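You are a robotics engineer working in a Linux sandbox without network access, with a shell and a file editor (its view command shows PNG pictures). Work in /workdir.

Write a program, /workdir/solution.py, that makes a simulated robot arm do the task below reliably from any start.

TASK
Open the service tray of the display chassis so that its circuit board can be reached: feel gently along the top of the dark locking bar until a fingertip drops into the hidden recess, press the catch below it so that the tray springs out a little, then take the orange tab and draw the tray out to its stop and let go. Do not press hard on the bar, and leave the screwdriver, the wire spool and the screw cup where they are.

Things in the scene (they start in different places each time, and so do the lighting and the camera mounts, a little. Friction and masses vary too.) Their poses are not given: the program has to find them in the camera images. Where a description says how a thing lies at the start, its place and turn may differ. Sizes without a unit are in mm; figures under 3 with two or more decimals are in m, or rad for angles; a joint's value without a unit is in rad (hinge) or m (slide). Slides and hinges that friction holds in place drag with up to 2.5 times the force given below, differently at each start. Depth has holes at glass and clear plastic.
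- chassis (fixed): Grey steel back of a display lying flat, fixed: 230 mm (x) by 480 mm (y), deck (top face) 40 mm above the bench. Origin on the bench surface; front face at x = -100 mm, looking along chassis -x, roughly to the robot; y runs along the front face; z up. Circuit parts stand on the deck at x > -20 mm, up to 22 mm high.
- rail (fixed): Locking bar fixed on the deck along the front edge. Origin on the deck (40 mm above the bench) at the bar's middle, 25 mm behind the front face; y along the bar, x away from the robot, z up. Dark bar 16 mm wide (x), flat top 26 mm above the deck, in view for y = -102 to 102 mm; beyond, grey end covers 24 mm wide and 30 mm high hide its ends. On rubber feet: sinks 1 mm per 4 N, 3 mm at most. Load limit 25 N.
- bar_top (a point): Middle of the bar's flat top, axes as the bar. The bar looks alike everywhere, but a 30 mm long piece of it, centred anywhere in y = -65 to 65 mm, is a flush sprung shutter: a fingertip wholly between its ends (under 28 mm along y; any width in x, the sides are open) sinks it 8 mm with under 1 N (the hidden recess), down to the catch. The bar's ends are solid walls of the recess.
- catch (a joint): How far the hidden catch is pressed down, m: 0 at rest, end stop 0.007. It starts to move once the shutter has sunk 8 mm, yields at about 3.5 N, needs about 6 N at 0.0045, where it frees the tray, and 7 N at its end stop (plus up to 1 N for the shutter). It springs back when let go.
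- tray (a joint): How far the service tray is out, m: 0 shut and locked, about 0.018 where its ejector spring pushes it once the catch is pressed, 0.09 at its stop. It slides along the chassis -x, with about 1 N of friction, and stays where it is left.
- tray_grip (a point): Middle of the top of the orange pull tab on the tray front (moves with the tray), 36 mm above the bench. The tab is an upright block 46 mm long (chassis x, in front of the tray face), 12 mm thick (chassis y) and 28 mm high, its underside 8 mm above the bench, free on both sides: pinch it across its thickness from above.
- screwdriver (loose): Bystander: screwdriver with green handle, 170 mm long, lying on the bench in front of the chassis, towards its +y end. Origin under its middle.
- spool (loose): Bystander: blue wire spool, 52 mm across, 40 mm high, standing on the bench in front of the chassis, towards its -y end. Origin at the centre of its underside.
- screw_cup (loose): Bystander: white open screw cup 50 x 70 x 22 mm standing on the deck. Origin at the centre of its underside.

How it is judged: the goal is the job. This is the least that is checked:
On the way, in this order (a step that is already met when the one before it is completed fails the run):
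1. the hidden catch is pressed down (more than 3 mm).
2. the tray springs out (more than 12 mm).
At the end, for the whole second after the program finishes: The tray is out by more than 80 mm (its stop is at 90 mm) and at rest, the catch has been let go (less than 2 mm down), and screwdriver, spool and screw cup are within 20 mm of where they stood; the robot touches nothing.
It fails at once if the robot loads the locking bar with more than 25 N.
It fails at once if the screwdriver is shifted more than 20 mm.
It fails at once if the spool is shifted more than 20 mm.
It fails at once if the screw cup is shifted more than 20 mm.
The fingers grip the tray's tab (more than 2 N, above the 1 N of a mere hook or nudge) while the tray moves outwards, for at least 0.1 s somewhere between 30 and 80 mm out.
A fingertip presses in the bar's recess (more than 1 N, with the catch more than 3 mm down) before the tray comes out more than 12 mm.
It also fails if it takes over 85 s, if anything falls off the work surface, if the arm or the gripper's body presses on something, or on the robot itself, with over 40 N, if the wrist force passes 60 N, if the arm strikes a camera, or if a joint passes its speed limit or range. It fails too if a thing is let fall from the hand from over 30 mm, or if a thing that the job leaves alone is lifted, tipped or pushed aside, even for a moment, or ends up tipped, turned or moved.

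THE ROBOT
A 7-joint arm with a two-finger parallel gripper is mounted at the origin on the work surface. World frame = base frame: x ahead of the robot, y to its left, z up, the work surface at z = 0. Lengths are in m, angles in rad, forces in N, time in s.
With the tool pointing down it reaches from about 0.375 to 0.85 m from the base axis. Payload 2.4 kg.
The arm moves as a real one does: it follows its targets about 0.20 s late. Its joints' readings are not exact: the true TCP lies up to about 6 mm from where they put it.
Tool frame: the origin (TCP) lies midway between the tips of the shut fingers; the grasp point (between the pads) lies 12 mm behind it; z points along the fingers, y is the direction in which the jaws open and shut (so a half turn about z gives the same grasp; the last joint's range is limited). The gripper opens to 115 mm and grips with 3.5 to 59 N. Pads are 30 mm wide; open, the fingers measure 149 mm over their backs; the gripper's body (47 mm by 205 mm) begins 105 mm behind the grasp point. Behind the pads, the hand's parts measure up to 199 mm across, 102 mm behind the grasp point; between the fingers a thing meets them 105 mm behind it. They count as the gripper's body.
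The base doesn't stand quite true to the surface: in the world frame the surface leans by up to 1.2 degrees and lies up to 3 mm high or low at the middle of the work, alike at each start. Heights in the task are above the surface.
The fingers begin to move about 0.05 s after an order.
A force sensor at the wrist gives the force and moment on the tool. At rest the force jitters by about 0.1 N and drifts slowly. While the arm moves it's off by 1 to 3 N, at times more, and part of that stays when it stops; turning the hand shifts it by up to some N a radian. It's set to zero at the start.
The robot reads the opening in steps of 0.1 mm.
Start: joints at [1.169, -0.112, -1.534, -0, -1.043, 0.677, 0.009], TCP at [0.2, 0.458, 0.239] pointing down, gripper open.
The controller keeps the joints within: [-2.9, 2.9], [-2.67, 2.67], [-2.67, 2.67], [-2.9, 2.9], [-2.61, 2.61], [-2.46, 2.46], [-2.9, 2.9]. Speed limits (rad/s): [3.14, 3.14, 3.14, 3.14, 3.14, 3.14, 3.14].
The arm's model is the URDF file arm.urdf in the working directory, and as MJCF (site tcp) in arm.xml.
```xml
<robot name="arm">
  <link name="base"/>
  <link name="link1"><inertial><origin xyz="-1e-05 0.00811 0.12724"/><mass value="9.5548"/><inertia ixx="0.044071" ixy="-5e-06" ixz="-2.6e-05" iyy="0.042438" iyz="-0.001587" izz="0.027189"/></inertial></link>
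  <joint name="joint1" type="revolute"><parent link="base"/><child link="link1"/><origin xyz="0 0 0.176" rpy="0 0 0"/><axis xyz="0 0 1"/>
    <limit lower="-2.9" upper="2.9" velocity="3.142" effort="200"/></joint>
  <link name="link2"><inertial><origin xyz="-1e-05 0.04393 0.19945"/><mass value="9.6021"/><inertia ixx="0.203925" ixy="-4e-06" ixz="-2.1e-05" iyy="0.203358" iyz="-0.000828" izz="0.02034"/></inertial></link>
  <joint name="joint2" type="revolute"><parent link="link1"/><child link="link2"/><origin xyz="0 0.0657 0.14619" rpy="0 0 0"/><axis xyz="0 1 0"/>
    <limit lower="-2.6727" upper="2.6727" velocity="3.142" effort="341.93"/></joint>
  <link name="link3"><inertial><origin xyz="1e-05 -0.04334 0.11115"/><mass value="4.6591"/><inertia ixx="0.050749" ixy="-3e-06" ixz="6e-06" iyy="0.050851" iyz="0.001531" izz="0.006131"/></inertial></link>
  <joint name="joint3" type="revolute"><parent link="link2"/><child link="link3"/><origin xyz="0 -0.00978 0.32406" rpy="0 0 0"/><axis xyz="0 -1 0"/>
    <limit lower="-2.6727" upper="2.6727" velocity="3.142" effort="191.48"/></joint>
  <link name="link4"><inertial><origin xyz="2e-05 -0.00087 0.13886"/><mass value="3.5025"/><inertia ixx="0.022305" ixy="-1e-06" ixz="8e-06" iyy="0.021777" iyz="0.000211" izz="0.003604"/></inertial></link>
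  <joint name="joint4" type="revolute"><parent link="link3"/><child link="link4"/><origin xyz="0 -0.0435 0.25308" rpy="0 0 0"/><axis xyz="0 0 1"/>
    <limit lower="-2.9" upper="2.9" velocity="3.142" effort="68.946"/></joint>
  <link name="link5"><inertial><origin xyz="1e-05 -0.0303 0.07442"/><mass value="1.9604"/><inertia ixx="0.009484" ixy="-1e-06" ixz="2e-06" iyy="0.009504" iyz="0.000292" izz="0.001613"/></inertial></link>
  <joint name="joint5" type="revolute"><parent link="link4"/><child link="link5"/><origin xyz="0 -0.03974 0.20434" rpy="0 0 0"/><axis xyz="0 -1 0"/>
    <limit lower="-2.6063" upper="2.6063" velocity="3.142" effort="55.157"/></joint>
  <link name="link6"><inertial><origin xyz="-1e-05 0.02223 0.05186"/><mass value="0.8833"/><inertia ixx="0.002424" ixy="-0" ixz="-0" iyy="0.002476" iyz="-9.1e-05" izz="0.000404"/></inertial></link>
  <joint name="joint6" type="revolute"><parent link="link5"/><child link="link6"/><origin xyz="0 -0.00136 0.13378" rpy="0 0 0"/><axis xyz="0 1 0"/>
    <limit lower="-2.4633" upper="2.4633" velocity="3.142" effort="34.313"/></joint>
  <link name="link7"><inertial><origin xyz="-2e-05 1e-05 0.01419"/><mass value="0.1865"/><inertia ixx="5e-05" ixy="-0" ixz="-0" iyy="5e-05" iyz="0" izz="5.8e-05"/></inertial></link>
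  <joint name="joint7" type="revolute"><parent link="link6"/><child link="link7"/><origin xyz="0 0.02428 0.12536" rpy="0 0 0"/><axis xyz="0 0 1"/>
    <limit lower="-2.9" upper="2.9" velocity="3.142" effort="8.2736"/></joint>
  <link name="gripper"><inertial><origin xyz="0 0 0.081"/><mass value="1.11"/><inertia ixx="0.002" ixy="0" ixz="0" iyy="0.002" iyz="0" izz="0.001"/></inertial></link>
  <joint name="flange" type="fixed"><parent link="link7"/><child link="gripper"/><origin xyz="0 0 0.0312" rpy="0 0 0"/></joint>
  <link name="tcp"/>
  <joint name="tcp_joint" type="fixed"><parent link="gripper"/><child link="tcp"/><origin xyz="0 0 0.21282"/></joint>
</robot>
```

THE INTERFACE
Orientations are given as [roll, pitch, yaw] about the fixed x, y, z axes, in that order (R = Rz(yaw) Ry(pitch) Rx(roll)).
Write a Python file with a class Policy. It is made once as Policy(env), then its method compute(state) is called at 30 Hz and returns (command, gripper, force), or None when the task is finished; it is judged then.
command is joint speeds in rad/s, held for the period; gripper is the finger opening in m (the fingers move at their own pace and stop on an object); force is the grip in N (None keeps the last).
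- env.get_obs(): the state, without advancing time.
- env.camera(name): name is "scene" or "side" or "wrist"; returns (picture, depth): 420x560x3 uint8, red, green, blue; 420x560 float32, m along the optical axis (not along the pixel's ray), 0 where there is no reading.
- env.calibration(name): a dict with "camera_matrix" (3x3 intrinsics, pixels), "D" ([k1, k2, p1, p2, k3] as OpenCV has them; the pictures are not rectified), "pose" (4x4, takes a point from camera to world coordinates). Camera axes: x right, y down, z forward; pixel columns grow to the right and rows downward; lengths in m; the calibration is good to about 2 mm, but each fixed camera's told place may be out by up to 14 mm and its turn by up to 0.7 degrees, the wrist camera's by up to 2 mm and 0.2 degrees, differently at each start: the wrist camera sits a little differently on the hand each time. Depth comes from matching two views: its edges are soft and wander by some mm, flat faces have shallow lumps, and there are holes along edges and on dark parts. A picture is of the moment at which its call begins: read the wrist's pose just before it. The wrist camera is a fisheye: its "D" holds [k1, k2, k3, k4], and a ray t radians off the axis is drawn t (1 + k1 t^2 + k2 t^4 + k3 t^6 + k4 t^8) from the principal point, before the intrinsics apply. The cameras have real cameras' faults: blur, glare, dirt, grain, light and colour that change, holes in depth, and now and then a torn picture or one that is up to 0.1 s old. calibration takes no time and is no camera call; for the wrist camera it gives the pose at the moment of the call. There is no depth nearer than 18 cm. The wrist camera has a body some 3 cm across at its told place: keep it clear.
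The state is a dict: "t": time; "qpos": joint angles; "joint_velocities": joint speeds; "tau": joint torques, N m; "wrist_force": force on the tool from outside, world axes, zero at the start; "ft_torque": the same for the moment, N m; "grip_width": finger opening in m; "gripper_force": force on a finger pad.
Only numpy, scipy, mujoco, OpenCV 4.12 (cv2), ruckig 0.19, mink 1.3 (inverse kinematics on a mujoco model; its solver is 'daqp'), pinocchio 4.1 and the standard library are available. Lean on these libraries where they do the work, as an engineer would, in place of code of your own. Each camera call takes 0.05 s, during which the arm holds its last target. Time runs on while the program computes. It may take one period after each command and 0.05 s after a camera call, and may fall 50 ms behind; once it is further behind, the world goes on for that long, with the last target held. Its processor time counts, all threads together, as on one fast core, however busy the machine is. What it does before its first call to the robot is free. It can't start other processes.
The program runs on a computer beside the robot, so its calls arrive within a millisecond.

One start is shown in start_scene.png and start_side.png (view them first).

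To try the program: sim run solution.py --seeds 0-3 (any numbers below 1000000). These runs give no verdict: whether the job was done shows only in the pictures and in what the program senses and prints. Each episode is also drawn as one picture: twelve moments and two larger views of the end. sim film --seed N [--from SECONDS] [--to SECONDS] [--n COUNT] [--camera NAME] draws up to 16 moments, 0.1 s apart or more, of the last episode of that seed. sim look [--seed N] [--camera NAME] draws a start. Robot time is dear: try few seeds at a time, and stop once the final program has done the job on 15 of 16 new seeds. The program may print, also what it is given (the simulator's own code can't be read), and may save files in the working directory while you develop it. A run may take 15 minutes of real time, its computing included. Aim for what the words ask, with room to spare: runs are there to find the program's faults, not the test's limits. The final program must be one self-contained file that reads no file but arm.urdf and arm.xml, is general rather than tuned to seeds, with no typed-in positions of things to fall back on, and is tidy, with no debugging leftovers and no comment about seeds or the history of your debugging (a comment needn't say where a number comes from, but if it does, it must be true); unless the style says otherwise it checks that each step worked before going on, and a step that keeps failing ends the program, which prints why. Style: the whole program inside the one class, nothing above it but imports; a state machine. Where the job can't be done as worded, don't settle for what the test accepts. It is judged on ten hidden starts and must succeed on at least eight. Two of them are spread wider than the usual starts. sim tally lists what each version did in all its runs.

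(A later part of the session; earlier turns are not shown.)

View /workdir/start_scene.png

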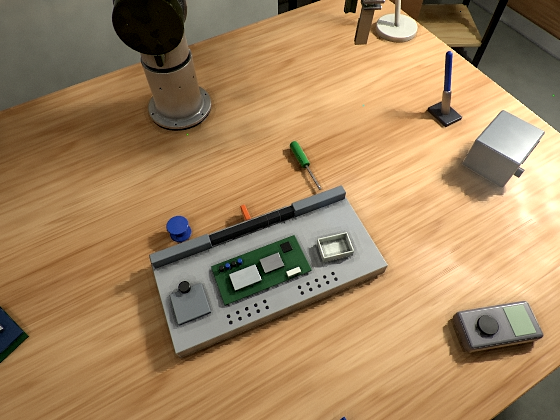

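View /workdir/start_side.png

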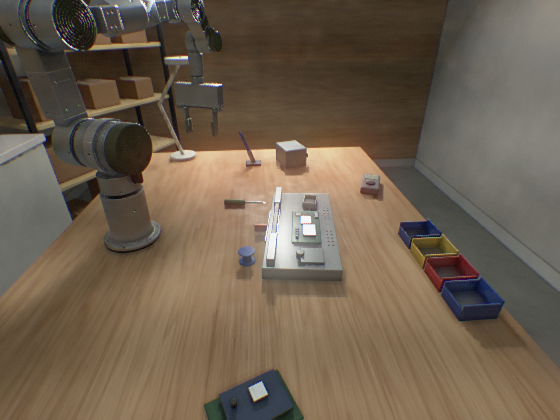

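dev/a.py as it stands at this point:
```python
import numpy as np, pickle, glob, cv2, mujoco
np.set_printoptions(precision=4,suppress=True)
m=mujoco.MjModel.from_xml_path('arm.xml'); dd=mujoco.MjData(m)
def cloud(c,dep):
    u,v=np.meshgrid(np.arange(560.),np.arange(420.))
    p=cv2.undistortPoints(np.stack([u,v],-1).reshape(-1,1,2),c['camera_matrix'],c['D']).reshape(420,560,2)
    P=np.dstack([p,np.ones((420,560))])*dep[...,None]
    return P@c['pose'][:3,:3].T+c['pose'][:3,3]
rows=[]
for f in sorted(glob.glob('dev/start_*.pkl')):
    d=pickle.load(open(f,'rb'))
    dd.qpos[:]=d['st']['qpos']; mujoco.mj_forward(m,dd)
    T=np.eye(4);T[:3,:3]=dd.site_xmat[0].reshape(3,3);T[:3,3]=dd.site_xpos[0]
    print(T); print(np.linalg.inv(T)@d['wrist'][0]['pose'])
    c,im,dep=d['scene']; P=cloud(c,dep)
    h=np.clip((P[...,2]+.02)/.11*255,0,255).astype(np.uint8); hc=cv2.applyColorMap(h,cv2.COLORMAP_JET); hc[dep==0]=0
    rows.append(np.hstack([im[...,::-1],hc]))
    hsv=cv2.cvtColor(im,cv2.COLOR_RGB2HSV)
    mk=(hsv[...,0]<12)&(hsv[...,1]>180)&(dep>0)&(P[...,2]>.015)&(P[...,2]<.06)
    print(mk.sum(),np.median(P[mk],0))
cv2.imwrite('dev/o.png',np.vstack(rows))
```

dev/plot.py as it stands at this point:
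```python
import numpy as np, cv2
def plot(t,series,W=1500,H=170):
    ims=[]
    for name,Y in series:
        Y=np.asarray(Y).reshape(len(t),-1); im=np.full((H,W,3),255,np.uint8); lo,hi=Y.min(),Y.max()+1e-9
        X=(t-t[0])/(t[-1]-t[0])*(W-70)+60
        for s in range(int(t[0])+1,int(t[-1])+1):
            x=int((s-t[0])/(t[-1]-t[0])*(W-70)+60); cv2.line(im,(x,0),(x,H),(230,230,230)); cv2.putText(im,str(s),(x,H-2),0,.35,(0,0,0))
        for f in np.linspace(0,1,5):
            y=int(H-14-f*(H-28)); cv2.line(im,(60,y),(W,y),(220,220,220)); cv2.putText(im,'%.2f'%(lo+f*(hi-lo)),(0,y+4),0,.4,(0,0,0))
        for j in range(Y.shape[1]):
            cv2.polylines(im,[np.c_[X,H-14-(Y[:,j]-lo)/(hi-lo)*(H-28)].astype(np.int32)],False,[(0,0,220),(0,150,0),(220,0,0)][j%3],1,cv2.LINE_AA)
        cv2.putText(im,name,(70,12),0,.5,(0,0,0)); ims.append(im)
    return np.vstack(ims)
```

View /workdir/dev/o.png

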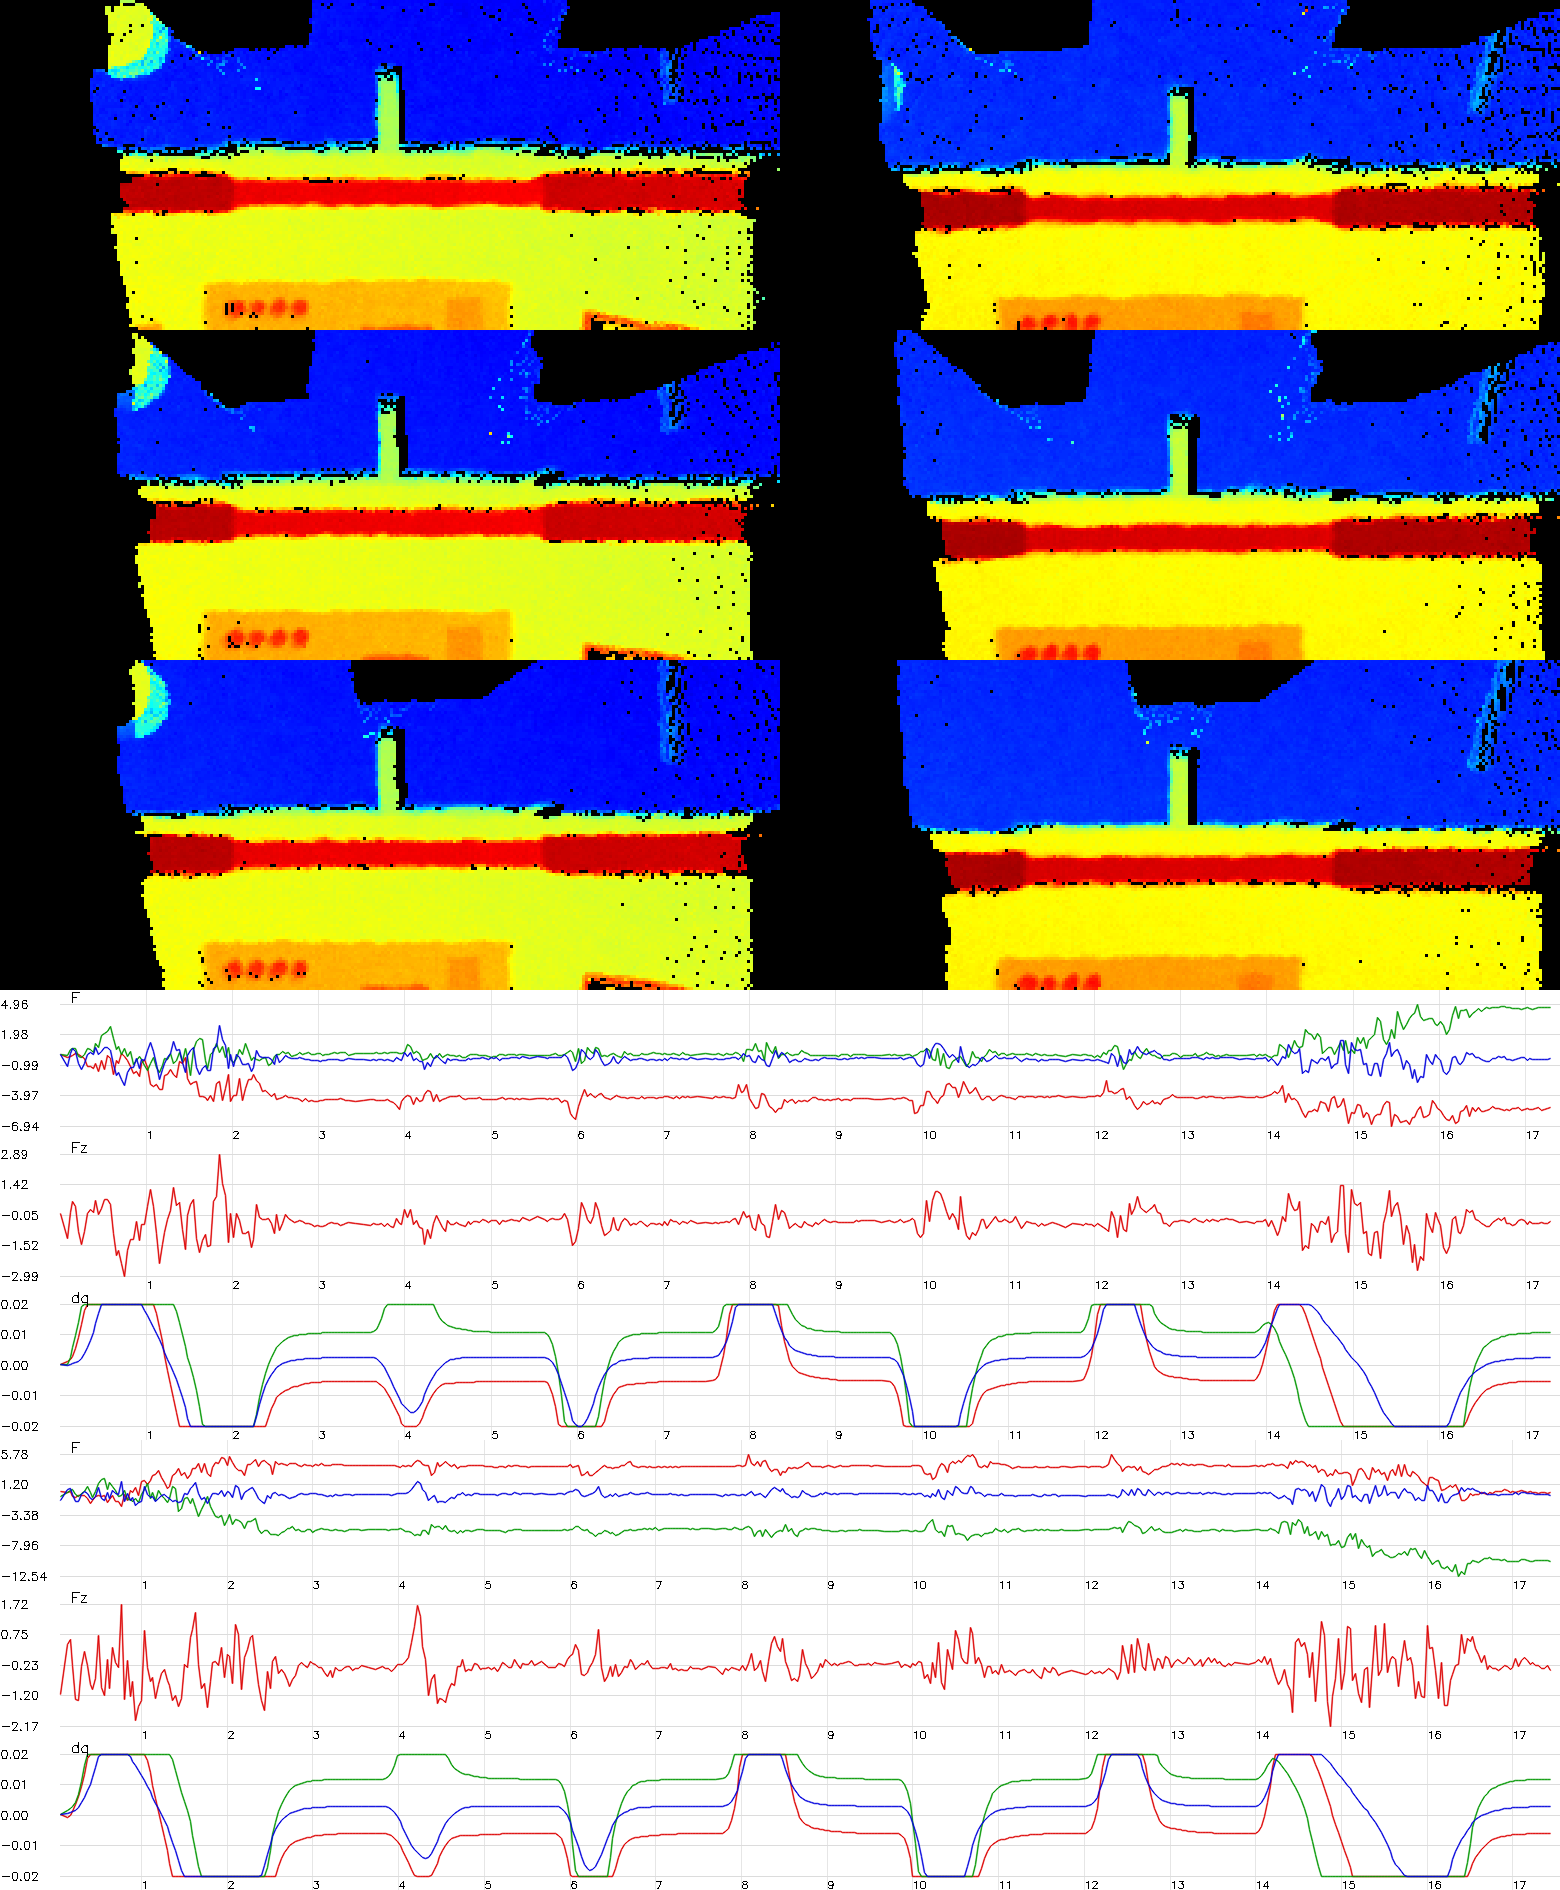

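```bash
cd /workdir; cat > solution.py <<'E'
import cv2
import mink
import mujoco
import numpy as np
import ruckig
from scipy.spatial.transform import Rotation


class Policy:
    """Opens the service tray of the display chassis.

    The shut fingers are too thick for the recess, so the open hand is rolled until only
    the outer edge of one fingertip meets the bar. That edge is drawn along the bar under
    a light load until it drops in, and presses the catch. The tab is then pinched and
    drawn to its stop.

    Each state is a generator that yields once per control period and returns the name of
    the next state. "Local" coordinates have their origin on the bench under the middle of
    the bar, x away from the robot, y along the bar and z up. Units are m, rad, N and s.
    """

    DT = 1 / 30
    MAX_JOINT_SPEED = 1.5
    MAX_ATTEMPTS = 3
    TIME_LIMIT = 80.0

    # The chassis.
    CHASSIS_SIZE = (0.230, 0.480)
    BAR_FROM_CENTRE = 0.090
    BAR_TOP = 0.066
    BAR_HALF_LENGTH = 0.102
    TAB_LENGTH = 0.046
    TRAY_TRAVEL = 0.090

    # The hand.
    TOOL_DOWN = np.diag([-1.0, 1.0, -1.0])
    OPEN_WIDE = 0.115
    OPEN_FOR_TAB = 0.045
    FEELER = np.array([0.0, 0.073, 0.0])  # outer edge of one open fingertip, tool frame
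    FEELER_ROLL = np.radians(-13.0)       # lifts the other fingertip clear of bar and covers

    # Looking.
    LOOK_HEIGHT = 0.125
    LOOK_X = -0.075                       # puts the wrist camera over the bar

    # Feeling and pressing.
    FEEL_FROM, FEEL_TO = 0.089, -0.064    # the edge drops in somewhere in y = 0.080 to -0.050
    FEEL_SPEED = 0.010
    FEEL_FORCE = 4.0
    DROP_FORCE = 1.6
    ADMITTANCE = 0.0006                   # m/s per N
    RECESS_INSET = 0.008                  # from the near wall to where the finger has most room
    PRESS_FORCE = 8.0
    PRESS_DEPTH = 0.018
    OVERLOAD = 15.0

    # Drawing the tray.
    GRIP_FORCE = 20.0
    GRIP_HEIGHT = 0.016
    STOP_FORCE = 6.0

    def __init__(self, env):
        self.env = env
        self.model = mujoco.MjModel.from_xml_path("arm.xml")
        self.measured = mink.Configuration(self.model)
        self.commanded = mink.Configuration(self.model)
        self.tcp_task = mink.FrameTask("tcp", "site", position_cost=1.0, orientation_cost=0.5)
        self.damping_task = mink.PostureTask(self.model, cost=0.01)
        self.limits = [mink.ConfigurationLimit(self.model)]
        self.rays = {name: self.pixel_rays(name) for name in ("scene", "wrist")}

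        self.states = {
            "find_chassis": self.find_chassis,
            "survey": self.survey,
            "touch_bar": self.touch_bar,
            "feel": self.feel,
            "press": self.press,
            "check_sprung": self.check_sprung,
            "grasp_tab": self.grasp_tab,
            "draw": self.draw,
            "check_open": self.check_open,
            "give_up": self.give_up,
        }
        self.failures = dict.fromkeys(self.states, 0)
        self.state = "find_chassis"
        self.activity = self.find_chassis()

        self.obs = None
        self.target = None                # TCP position, then roll, pitch, yaw from pointing down
        self.opening = self.OPEN_WIDE
        self.force_zero = np.zeros(3)
        self.origin, self.axes = np.zeros(3), np.eye(3)   # the local frame
        self.shut_tab_x = None            # local x of the tab's outer end with the tray shut
        self.tab = None                   # local x, y of the tab's outer end when last seen
        self.bar_z = None                 # local height of the bar's top, as felt
        self.wall_y = None                # local y at which the fingertip lost the bar

    # ------------------------------------------------------------------ control loop

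    def compute(self, state):
        self.obs = state
        self.measured.update(state["qpos"])
        if self.target is None:
            self.adopt_measured_pose()
        if state["t"] > self.TIME_LIMIT and self.state != "give_up":
            print(f"Giving up: out of time in {self.state}.")
            self.enter("give_up")
        while self.state != "end":
            try:
                next(self.activity)
                return self.joint_speeds(), self.opening, self.GRIP_FORCE
            except StopIteration as finished:
                self.enter(finished.value)
        return None

    def enter(self, state):
        self.state = state
        if state != "end":
            self.activity = self.states[state]()

    def retry(self, state, why):
        """Counts a failure of the present state and names the state to go on with."""
        self.failures[self.state] += 1
        if self.failures[self.state] >= self.MAX_ATTEMPTS:
            print(f"Giving up: {self.state} keeps failing: {why}.")
            return "give_up"
        print(f"{self.state}: {why}; trying again.")
        return state

    def joint_speeds(self):
        rotation = Rotation.from_euler("xyz", self.target[3:]).as_matrix() @ self.TOOL_DOWN
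        self.tcp_task.set_target(
            mink.SE3.from_rotation_and_translation(mink.SO3.from_matrix(rotation), self.target[:3]))
        self.damping_task.set_target(self.commanded.q)
        speeds = mink.solve_ik(self.commanded, [self.tcp_task, self.damping_task], self.DT,
                               "daqp", limits=self.limits)
        speeds /= max(1.0, np.abs(speeds).max() / self.MAX_JOINT_SPEED)
        self.commanded.integrate_inplace(speeds, self.DT)
        return speeds

    # ------------------------------------------------------------------ states

    def find_chassis(self):
        """Places the chassis roughly from the scene camera: the largest raised rectangle."""
        yield
        cell, corner = 0.005, np.array([0.25, -0.5])
        points = self.point_cloud("scene", frames=1)
        points = points[self.within(points, x=(0.25, 1.0), y=(-0.5, 0.5))]
        bench = self.fit_bench(points[::10])
        if bench is None:
            return self.retry("find_chassis", "the scene camera does not see the bench")
        height = points[:, 2] - points[:, :2] @ bench[:2] - bench[2]
        cells = ((points[(height > 0.03) & (height < 0.08), :2] - corner) / cell).astype(int)
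        mask = np.zeros((201, 151), np.uint8)
        mask[cells[:, 1], cells[:, 0]] = 1
        mask = cv2.morphologyEx(mask, cv2.MORPH_CLOSE, np.ones((3, 3)))
        mask = cv2.morphologyEx(mask, cv2.MORPH_OPEN, np.ones((7, 7)))
        outlines = cv2.findContours(mask, cv2.RETR_EXTERNAL, cv2.CHAIN_APPROX_NONE)[0]
        if not outlines:
            return self.retry("find_chassis", "nothing stands on the bench")
        centre, size, angle = cv2.minAreaRect(max(outlines, key=cv2.contourArea))
        if not np.allclose(np.sort(size) * cell, self.CHASSIS_SIZE, atol=0.05):
            return self.retry("find_chassis", "no rectangle of the chassis's size is in view")

        yaw = np.radians((angle + (90 if size[0] < size[1] else 180)) % 180 - 90)
        self.axes = Rotation.from_euler("z", yaw).as_matrix()
        centre = corner + (np.array(centre) + 0.5) * cell
        self.origin = np.append(centre, 0.0) - self.BAR_FROM_CENTRE * self.axes[:, 0]
        above = self.pose([self.LOOK_X, 0.0, self.target[2]])
        yield from self.move(above)
        return "survey"

    def survey(self):
        """Fixes the local frame on the bar, and finds the tab, from the wrist camera."""
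        yield from self.move(self.pose([self.LOOK_X, 0.0, self.LOOK_HEIGHT]))
        yield from self.settle()
        self.adopt_measured_pose()
        cloud = self.point_cloud("wrist", frames=3)
        if not (self.level_frame(cloud) and self.align_frame(cloud) and self.centre_frame(cloud)):
            return self.retry("survey", "the locking bar cannot be made out")
        self.tab = self.find_tab(cloud)
        if self.tab is None:
            return self.retry("survey", "the tab cannot be made out")
        self.shut_tab_x = self.tab[0]
        return "touch_bar"

    def touch_bar(self):
        """Sets the fingertip down on the end of the bar that is sure to be solid."""
        self.opening = self.OPEN_WIDE
        yield from self.rise(self.BAR_TOP + 0.02)
        yield from self.move(self.feeler_pose([0.0, self.FEEL_FROM, self.BAR_TOP + 0.035]))
        yield from self.move(self.feeler_pose([0.0, self.FEEL_FROM, self.BAR_TOP + 0.009]), 0.06)
        yield from self.settle()
        yield from self.zero_force()
        while self.force()[2] < self.DROP_FORCE:
            if self.feeler()[2] < self.BAR_TOP - 0.009:
                return self.retry("touch_bar", "the fingertip does not meet the bar")
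            yield from self.step([0.0, 0.0, -0.004])
        for _ in range(20):
            yield from self.step([0.0, 0.0, self.ADMITTANCE * (self.force()[2] - self.FEEL_FORCE)])
        if self.force()[2] < self.DROP_FORCE:
            return self.retry("touch_bar", "the bar does not bear the fingertip")
        return "feel"

    def feel(self):
        """Draws the fingertip along the bar under a light load until the load vanishes."""
        speed, unloaded = 0.0, 0
        while unloaded < 4:
            force, tip = self.force(), self.feeler()
            if np.linalg.norm(force) > self.OVERLOAD:
                return self.retry("touch_bar", "the fingertip caught on something")
            if tip[1] < self.FEEL_TO:
                return self.retry("touch_bar", "no recess was felt along the bar")
            if force[2] > self.DROP_FORCE:
                unloaded = 0
                self.wall_y = tip[1]
                self.bar_z = tip[2] + force[2] / 4000.0    # the bar sinks 1 mm per 4 N
            else:
                unloaded += 1
            speed = min(self.FEEL_SPEED, speed + 0.03 * self.DT)
            yield from self.step([0.0, -speed, self.ADMITTANCE * (force[2] - self.FEEL_FORCE)])
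        return "press"

    def press(self):
        """Sinks the fingertip into the recess, through the shutter and onto the catch."""
        y = self.wall_y - self.RECESS_INSET
        yield from self.move(self.feeler_pose([0.0, y, self.bar_z - 0.001]), 0.015)
        yield from self.wait(0.3)
        depth = 0.0
        while depth < self.PRESS_DEPTH and self.force()[2] < self.PRESS_FORCE:
            if depth < 0.006 and self.force()[2] > self.FEEL_FORCE:
                return self.retry("feel", "the bar is solid where it seemed to give")
            yield from self.step([0.0, 0.0, -0.005 if depth < 0.011 else -0.002])
            depth = self.bar_z - self.feeler()[2]
        yield from self.wait(0.6)
        yield from self.rise(self.BAR_TOP + 0.02)
        return "check_sprung"

    def check_sprung(self):
        yield from self.look_at_tab()
        if self.tab is None:
            return self.retry("check_sprung", "the tab cannot be made out")
        if self.tray_out() < 0.010:
            return self.retry("touch_bar", "the tray did not spring out")
        return "grasp_tab"

    def grasp_tab(self):
        x, y = self.tab[0] + self.TAB_LENGTH / 2 - 0.002, self.tab[1]
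        self.opening = self.OPEN_FOR_TAB
        yield from self.move(self.pose([x, y, self.LOOK_HEIGHT - 0.02]))
        yield from self.move(self.pose([x, y, 0.05]), 0.1)
        yield from self.settle()
        yield from self.zero_force()
        for _ in self.move(self.pose([x, y, self.GRIP_HEIGHT]), 0.025):
            if self.force()[2] > self.STOP_FORCE:
                return self.retry("check_sprung", "the fingers met something above the tab")
            yield
        yield from self.settle()
        yield from self.zero_force()
        self.opening = 0.0
        for _ in range(36):
            yield from self.step([0.0, self.give_way()[1], 0.0])
        if not self.holding_tab():
            yield from self.let_go()
            return self.retry("check_sprung", "the fingers did not close on the tab")
        return "draw"

    def draw(self):
        """Pulls the tray out, slowing before the stop, until the stop is felt."""
        stop_x = self.tcp()[0] - (self.TRAY_TRAVEL - self.tray_out())
        speed = 0.0
        while self.holding_tab():
            to_go = self.to_local(self.target[:3])[0] - stop_x
            limit = self.OVERLOAD if to_go > 0.006 else self.STOP_FORCE
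            if self.force()[0] > limit or to_go < -0.007:
                break
            speed = min(speed + 0.1 * self.DT, np.clip(2.0 * (to_go - 0.005), 0.003, 0.035))
            yield from self.step(self.give_way() * [0, 1, 1] + [-speed, 0.0, 0.0])
        for _ in range(20):
            yield from self.step(self.give_way(keep=[2.0, 0.0, 0.0]))
        yield from self.let_go()
        return "check_open"

    def check_open(self):
        yield from self.look_at_tab()
        if self.tab is None:
            return self.retry("check_open", "the tab cannot be made out")
        if self.tray_out() < self.TRAY_TRAVEL - 0.005:
            return self.retry("grasp_tab", f"the tray is only {self.tray_out() * 1000:.0f} mm out")
        print(f"Done: the tray is {self.tray_out() * 1000:.0f} mm out.")
        return "end"

    def give_up(self):
        if self.opening == 0.0:
            yield from self.let_go()
        yield from self.rise(self.BAR_TOP + 0.02)
        return "end"

    # ------------------------------------------------------------------ motion

    def adopt_measured_pose(self):
        """Restarts the commanded pose from the joint readings."""
        self.commanded.update(self.measured.q)
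        tcp = self.measured.get_transform_frame_to_world("tcp", "site")
        turn = Rotation.from_matrix(tcp.rotation().as_matrix() @ self.TOOL_DOWN)
        self.target = np.concatenate([tcp.translation(), turn.as_euler("xyz")])

    def pose(self, point, roll=0.0, on_tool=(0.0, 0.0, 0.0)):
        """The target that puts a point of the tool at a local point, jaws along the bar."""
        turn = Rotation.from_matrix(self.axes) * Rotation.from_euler("x", roll)
        tcp = self.origin + self.axes @ point - turn.apply(self.TOOL_DOWN @ on_tool)
        return np.concatenate([tcp, turn.as_euler("xyz")])

    def feeler_pose(self, point):
        return self.pose(point, self.FEELER_ROLL, self.FEELER)

    def move(self, goal, speed=0.25):
        """Moves the target in a straight line, from rest to rest."""
        request = ruckig.InputParameter(6)
        request.current_position = list(self.target)
        request.target_position = list(goal)
        request.max_velocity = [speed] * 3 + [0.8] * 3
        request.max_acceleration = [0.6] * 3 + [2.0] * 3
        request.max_jerk = [4.0] * 3 + [10.0] * 3
        request.synchronization = ruckig.Synchronization.Phase
        path = ruckig.Trajectory(6)
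        ruckig.Ruckig(6).calculate(request, path)
        for t in np.arange(self.DT, path.duration + self.DT, self.DT):
            self.target = np.array(path.at_time(min(t, path.duration))[0])
            yield

    def step(self, velocity):
        """Moves the target for one period at a local velocity."""
        self.target[:3] += self.axes @ velocity * self.DT
        yield

    def rise(self, height):
        """Lifts the hand straight up until both fingertips are at least this high."""
        lift = height - min(self.feeler()[2], self.tcp()[2])
        if lift > 0.002:
            yield from self.move(self.target + np.append(lift * self.axes[:, 2], np.zeros(3)), 0.08)

    def let_go(self):
        self.opening = self.OPEN_FOR_TAB
        yield from self.wait(0.7)

    def look_at_tab(self):
        """Raises the open hand over the tab and measures where the tab now is."""
        yield from self.rise(self.BAR_TOP + 0.02)
        self.opening = self.OPEN_WIDE
        x = min(self.LOOK_X, self.tcp()[0])
        yield from self.move(self.pose([x, 0.0, self.LOOK_HEIGHT]))
        yield from self.settle()
        self.tab = self.find_tab(self.point_cloud("wrist", frames=3))

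    def wait(self, seconds):
        for _ in range(round(seconds / self.DT)):
            yield

    def settle(self):
        """Waits for the arm to catch up with its target."""
        yield from self.wait(0.8)

    # ------------------------------------------------------------------ touch

    def to_local(self, points):
        return (points - self.origin) @ self.axes

    def tcp(self):
        return self.to_local(self.measured.get_transform_frame_to_world("tcp", "site").translation())

    def feeler(self):
        return self.to_local(self.measured.get_transform_frame_to_world("tcp", "site").apply(self.FEELER))

    def zero_force(self):
        readings = []
        for _ in range(8):
            readings.append(self.obs["wrist_force"])
            yield
        self.force_zero = np.mean(readings, axis=0)

    def force(self):
        """The contact force on the hand, in local axes."""
        return (self.obs["wrist_force"] - self.force_zero) @ self.axes

    def give_way(self, keep=(0.0, 0.0, 0.0)):
        """The slow local velocity that brings the contact force to the given one."""
        return np.clip(0.3 * self.ADMITTANCE * (self.force() - keep), -0.003, 0.003)

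    def holding_tab(self):
        return 0.006 < self.obs["grip_width"] < 0.018 and self.obs["gripper_force"] > 4.0

    def tray_out(self):
        return self.shut_tab_x - self.tab[0]

    # ------------------------------------------------------------------ vision

    def pixel_rays(self, camera):
        """For every pixel, the point that it sees at unit depth, in camera axes."""
        calibration = self.env.calibration(camera)
        pixels = np.stack(np.meshgrid(np.arange(560.0), np.arange(420.0)), axis=-1)
        undistort = cv2.fisheye.undistortPoints if camera == "wrist" else cv2.undistortPoints
        plane = undistort(pixels.reshape(-1, 1, 2), calibration["camera_matrix"], calibration["D"])
        return np.dstack([plane.reshape(420, 560, 2), np.ones((420, 560))])

    def point_cloud(self, camera, frames):
        """World points from a few depth pictures."""
        clouds = []
        for _ in range(frames):
            pose = self.env.calibration(camera)["pose"]
            depth = self.env.camera(camera)[1]
            seen = depth > 0
            clouds.append(self.rays[camera][seen] * depth[seen, None] @ pose[:3, :3].T + pose[:3, 3])
        return np.vstack(clouds)

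    @staticmethod
    def within(points, x=None, y=None, z=None):
        inside = np.ones(len(points), bool)
        for values, bounds in zip(points.T, (x, y, z)):
            if bounds is not None:
                inside &= (values > bounds[0]) & (values < bounds[1])
        return inside

    @staticmethod
    def fit_bench(points):
        """(a, b, c) of the plane z = a x + b y + c that most of the points lie on, or None."""
        if len(points) < 500:
            return None
        basis = np.column_stack([points[:, :2], np.ones(len(points))])
        plane = np.array([0.0, 0.0, np.median(points[:, 2])])
        for tolerance in (0.02, 0.012, 0.007, 0.004):
            near = np.abs(points[:, 2] - basis @ plane) < tolerance
            plane = np.linalg.lstsq(basis[near], points[near, 2], rcond=None)[0]
        return plane if near.mean() > 0.3 else None

    def level_frame(self, cloud):
        """Lays the local frame on the bench in front of the chassis."""
        points = self.to_local(cloud[::3])
        bench = self.fit_bench(points[self.within(points, x=(-0.22, -0.05), y=(-0.2, 0.2), z=(-0.03, 0.03))])
        if bench is None or np.abs(bench[:2]).max() > 0.06:
            return False
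        self.origin = self.origin + bench[2] * self.axes[:, 2]
        self.axes = self.axes @ Rotation.from_rotvec([bench[1], -bench[0], 0.0]).as_matrix()
        return True

    def align_frame(self, cloud):
        """Lays the local y axis along the ridge made by the bar and its end covers."""
        for half_width in (0.045, 0.018):
            points = self.to_local(cloud)
            ridge = points[self.within(points, x=(-half_width, half_width), y=(-0.19, 0.19), z=(0.058, 0.08))]
            slices = [ridge[np.abs(ridge[:, 1] - y) < 0.005, :2] for y in np.arange(-0.18, 0.181, 0.01)]
            middles = [np.percentile(s, [5, 95], axis=0).mean(axis=0) for s in slices if len(s) > 20]
            if len(middles) < 15:
                return False
            dx, dy, x, y = cv2.fitLine(np.float32(middles) * 1000, cv2.DIST_L1, 0, 0.01, 0.001).ravel()
            self.origin = self.origin + (x - y * dx / dy) / 1000 * self.axes[:, 0]
            self.axes = self.axes @ Rotation.from_euler("z", -np.arctan(dx / dy)).as_matrix()
        return True

    def centre_frame(self, cloud):
        """Slides the local origin to midway between the steps up to the two end covers."""
        points = self.to_local(cloud)
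        top = points[self.within(points, x=(-0.006, 0.006), z=(0.058, 0.08))]

        def step_height(middle):
            beyond = np.abs(top[:, 1] - middle) - self.BAR_HALF_LENGTH
            covers = top[(beyond > 0) & (beyond < 0.02), 2]
            bar = top[(beyond < 0) & (beyond > -0.02), 2]
            return covers.mean() - bar.mean() if min(len(covers), len(bar)) > 30 else 0.0

        middle = max(np.arange(-0.045, 0.045, 0.001), key=step_height)
        if step_height(middle) < 0.002:
            return False
        self.origin = self.origin + middle * self.axes[:, 1]
        return True

    def find_tab(self, cloud):
        """Local x, y of the middle of the outer end of the tab's top, or None."""
        points = self.to_local(cloud)
        top = points[self.within(points, x=(-0.19, -0.035), y=(-0.03, 0.03), z=(0.029, 0.043))]
        counts, edges = np.histogram(top[:, 0], bins=np.arange(-0.19, -0.034, 0.001))
        solid = np.convolve(counts > 0, np.ones(30), "valid") >= 24
        if not solid.any():
            return None
        start = edges[np.argmax(solid)]
        body = top[self.within(top, x=(start + 0.012, start + 0.037))]
        if len(body) < 100:
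            return None
        y = np.median(body[:, 1])
        across = body[np.abs(body[:, 1] - y) < 0.010, 1]
        if len(across) < 0.8 * len(body):
            return None
        along = top[self.within(top, x=(start - 0.003, start + 0.037), y=(y - 0.008, y + 0.008)), 0]
        return np.array([np.percentile(along, 1), np.percentile(across, [5, 95]).mean()])
E
cat > dev/wrap.py <<'E'

import pickle, time
_P=Policy
class Policy(_P):
    def __init__(s,env):
        super().__init__(env); s.log=[]; s.clouds=[]
    def point_cloud(s,c,frames):
        p=super().point_cloud(c,frames); s.clouds.append((s.state,p.astype(np.float32),s.origin.copy(),s.axes.copy())); return p
    def enter(s,st):
        r=lambda v: None if v is None else np.round(np.array(v)*1000,1)
        print('%.1f'%s.obs['t'],s.state,'->',st,'tab',r(s.tab),'wall',r(s.wall_y),'barz',r(s.bar_z),'F',s.force().round(1),'w',r(s.obs['grip_width']),
              ('org',r(s.origin),Rotation.from_matrix(s.axes).as_euler('xyz',degrees=True).round(2)) if s.state in('survey','find_chassis') else '')
        super().enter(st)
    def compute(s,st):
        r=super().compute(st)
        s.log.append(dict(st,state=s.state,F=s.force(),tip=s.feeler(),tcp=s.tcp(),tgt=s.to_local(s.target[:3])))
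        if r is None:
            pr=[l for l in s.log if l['state']=='press']; fe=[l for l in s.log if l['state']=='feel']; dr=[l for l in s.log if l['state'] in('draw',)]
            if pr and dr: print('feel Fz %.1f..%.1f maxFxy %.1f | press maxF %s depth %.1f | draw maxF %s travel %.1f'%(min(l['F'][2] for l in fe[:-8] or fe),max(l['F'][2] for l in fe),max(np.hypot(*l['F'][:2]) for l in fe),np.abs([l['F'] for l in pr]).max(0).round(1),(s.bar_z-min(l['tip'][2] for l in pr))*1e3,np.abs([l['F'] for l in dr]).max(0).round(1),np.ptp([l['tcp'][0] for l in dr])*1e3))
            n='dev/log_%d.pkl'%time.time_ns(); print(n); pickle.dump(dict(log=s.log,clouds=s.clouds,origin=s.origin,axes=s.axes),open(n,'wb'))
        return r
E
cat > dev/show.py <<'E'
import numpy as np, pickle, glob, cv2,sys
sys.path.insert(0,'dev'); from plot import plot
f=sys.argv[1] if len(sys.argv)>1 else sorted(glob.glob('dev/log_*.pkl'))[-1]
L=pickle.load(open(f,'rb'))['log']; ims=[]
A=[l for l in L if l['state'] in('touch_bar','feel','press') and l['tip'][2]<.072]
g=lambda A,k:np.array([l[k] for l in A])
if A: ims.append(plot(g(A,'t'),[('F',g(A,'F')),('Fz',g(A,'F')[:,2]),('tip z',g(A,'tip')[:,2]*1e3),('tip y',g(A,'tip')[:,1]*1e3),('w',g(A,'grip_width')*1e3)]))
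A=[l for l in L if l['state'] in('grasp_tab','draw') and l['tcp'][2]<.05]
if A: ims.append(plot(g(A,'t'),[('F',g(A,'F')),('x',g(A,'tcp')[:,0]*1e3),('y',g(A,'tcp')[:,1]*1e3),('w,gf',np.c_[g(A,'grip_width')*1e3,g(A,'gripper_force')])]))
cv2.imwrite('dev/o.png',np.vstack(ims))
E
cat solution.py dev/wrap.py > dev/t.py; sim run dev/t.py --seeds 0; python dev/show.py
```

View /workdir/dev/o.png

```text
seed 0: ran (51.14 s, 0.17 s of it while the program computed)
  peaks (forces smoothed over 0.04 s; joint_speed as a share of its limit): {'wrist_N': 11.71, 'joint_speed': 0.21}
  printed:
    2.7 find_chassis -> survey tab None wall None barz None F [ 6.5 -3.6 -1.4] w 115.1 ('org', array([615.3,  11. ,   0. ]), array([  0.  ,   0.  , -18.68]))
    4.6 survey -> touch_bar tab [-75.    0.9] wall None barz None F [ 5.7 -3.9 -0.4] w 115.1 ('org', array([623.9,  11.2,   5.9]), array([ -0.12,  -0.65, -18.34]))
    10.6 touch_bar -> feel tab [-75.    0.9] wall None barz None F [-0.7 -0.6  4.8] w 114.9 
    13.0 feel -> press tab [-75.    0.9] wall 71.3 barz 66.4 F [0.6 0.2 0.8] w 115.1 
    press: the bar is solid where it seemed to give; trying again.
    14.0 press -> feel tab [-75.    0.9] wall 71.3 barz 66.4 F [-1.9  3.3  4.4] w 115.1 
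    25.2 feel -> press tab [-75.    0.9] wall -44.1 barz 66.5 F [ 0.4 -0.3  0.1] w 115.1 
    31.6 press -> check_sprung tab [-75.    0.9] wall -44.1 barz 66.5 F [ 0.2 -0.1  1.1] w 115.1 
    34.0 check_sprung -> grasp_tab tab [-90.1   0.2] wall -44.1 barz 66.5 F [ 0.2 -0.1  0.3] w 115.1 
    40.4 grasp_tab -> draw tab [-90.1   0.2] wall -44.1 barz 66.5 F [-2.1  5.1  2.2] w 12.0 
    47.0 draw -> check_open tab [-90.1   0.2] wall -44.1 barz 66.5 F [-0.4  0.2 -0.4] w 45.0 
    Done: the tray is 89 mm out.
    49.7 check_open -> end tab [-164.4    0. ] wall -44.1 barz 66.5 F [-0.2 -0.1  0. ] w 115.1 
    feel Fz 0.9..9.6 maxFxy 9.0 | press maxF [1.7 3.3 9.5] depth 15.2 | draw maxF [ 6.8  6.1 10.8] travel 77.7
    dev/log_1799224202118591849.pkl
seed 0 drawn, picture: /workdir/pics/film_7_0.png
1 run
```

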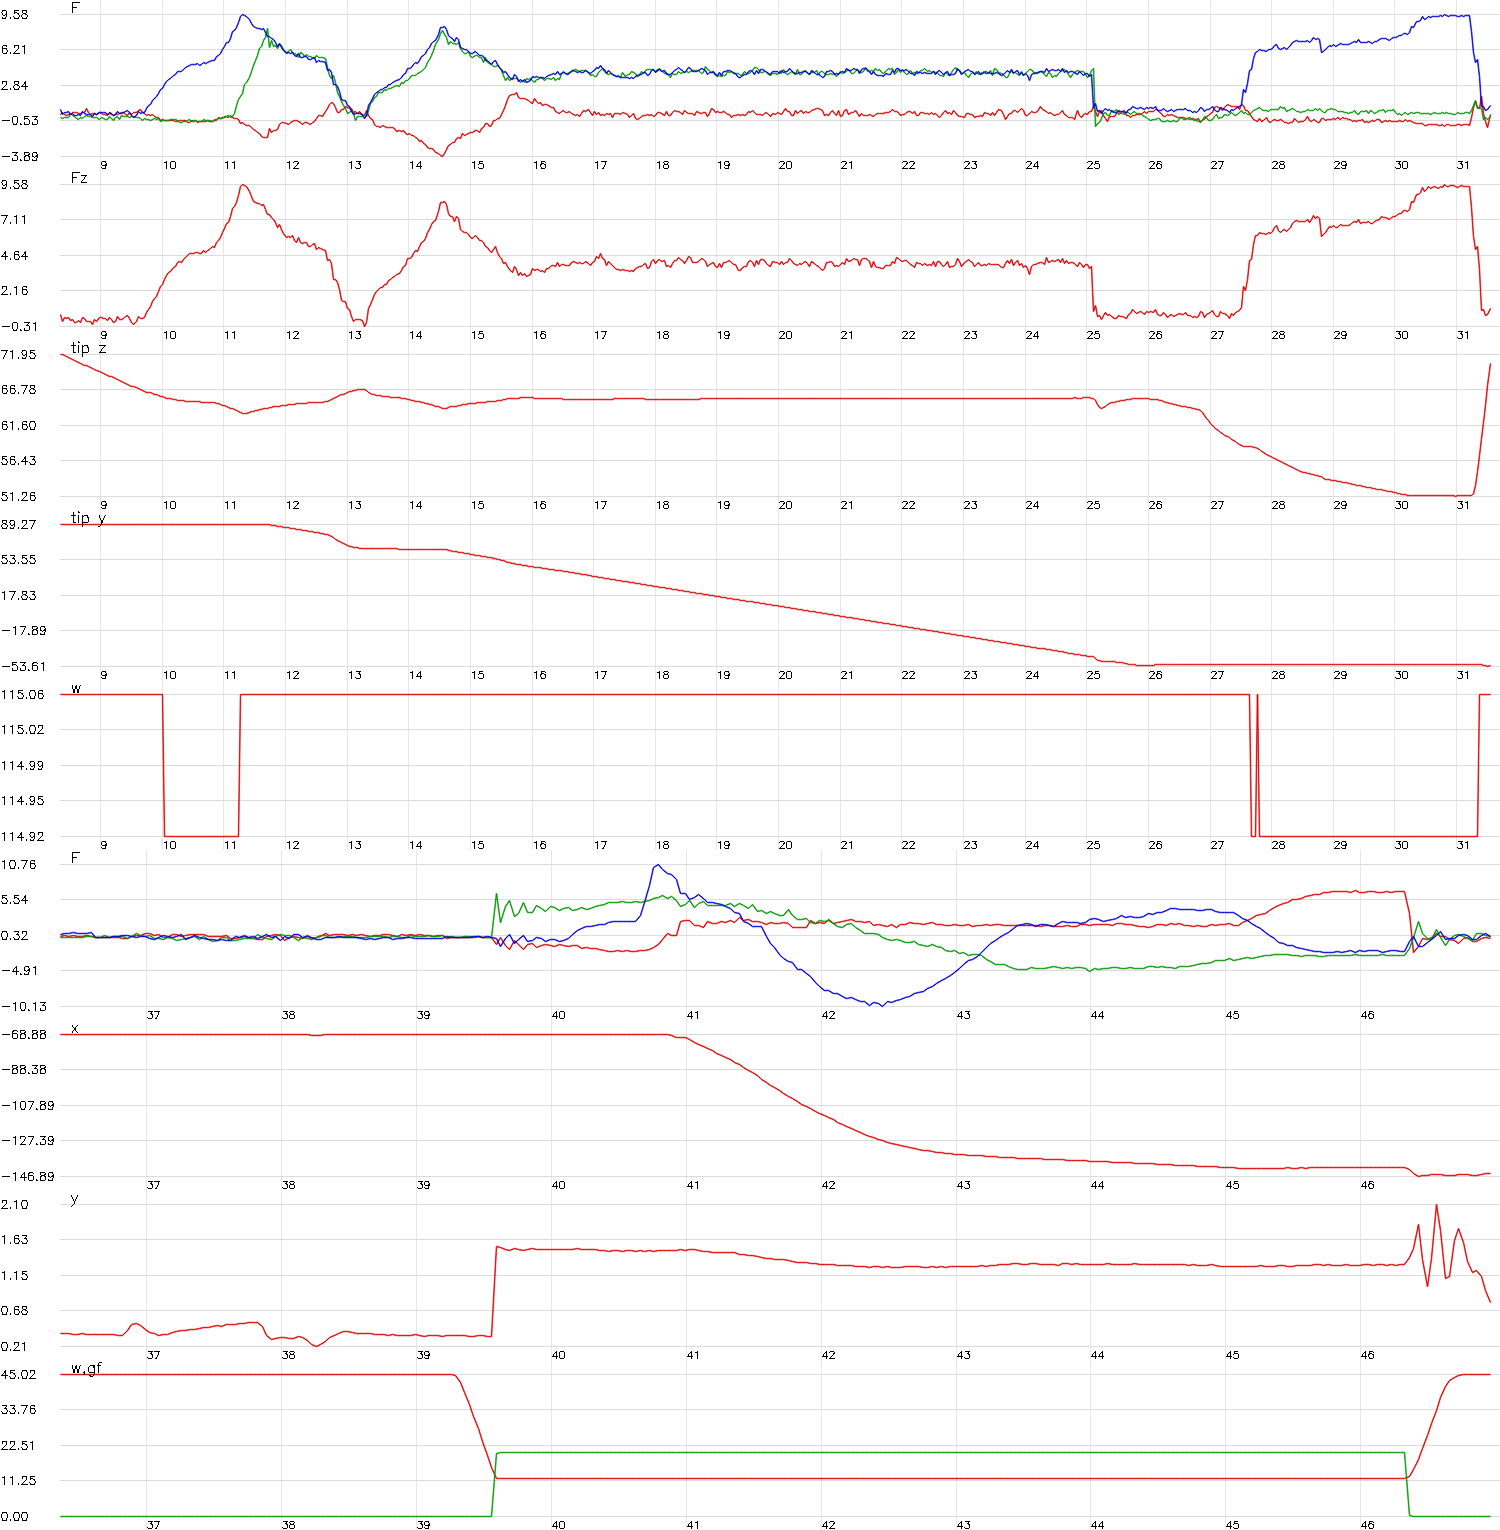

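```bash
cd /workdir; cat > dev/j.py <<'E'
import numpy as np, pickle, glob, cv2,sys
sys.path.insert(0,'dev'); from plot import plot
L=pickle.load(open(sorted(glob.glob('dev/log_*.pkl'))[-1],'rb'))['log']
A=[l for l in L if 8<l['t']<18]
g=lambda k:np.array([l[k] for l in A])
q=g('qpos');v=np.gradient(q,axis=0)*30e3
e=(g('tcp')[6:]-g('tgt')[:-6])*1e3; e=np.vstack([e[:1]]*6+[e])
cv2.imwrite('dev/o.png',plot(g('t'),[('F',g('F')),('err',e),('tgt z',g('tgt')[:,2]*1e3)]+[('v%d'%(i+1),v[:,i]) for i in range(7)],H=140))
E
python dev/j.py
```

View /workdir/dev/o.png

View /workdir/pics/film_7_0.png

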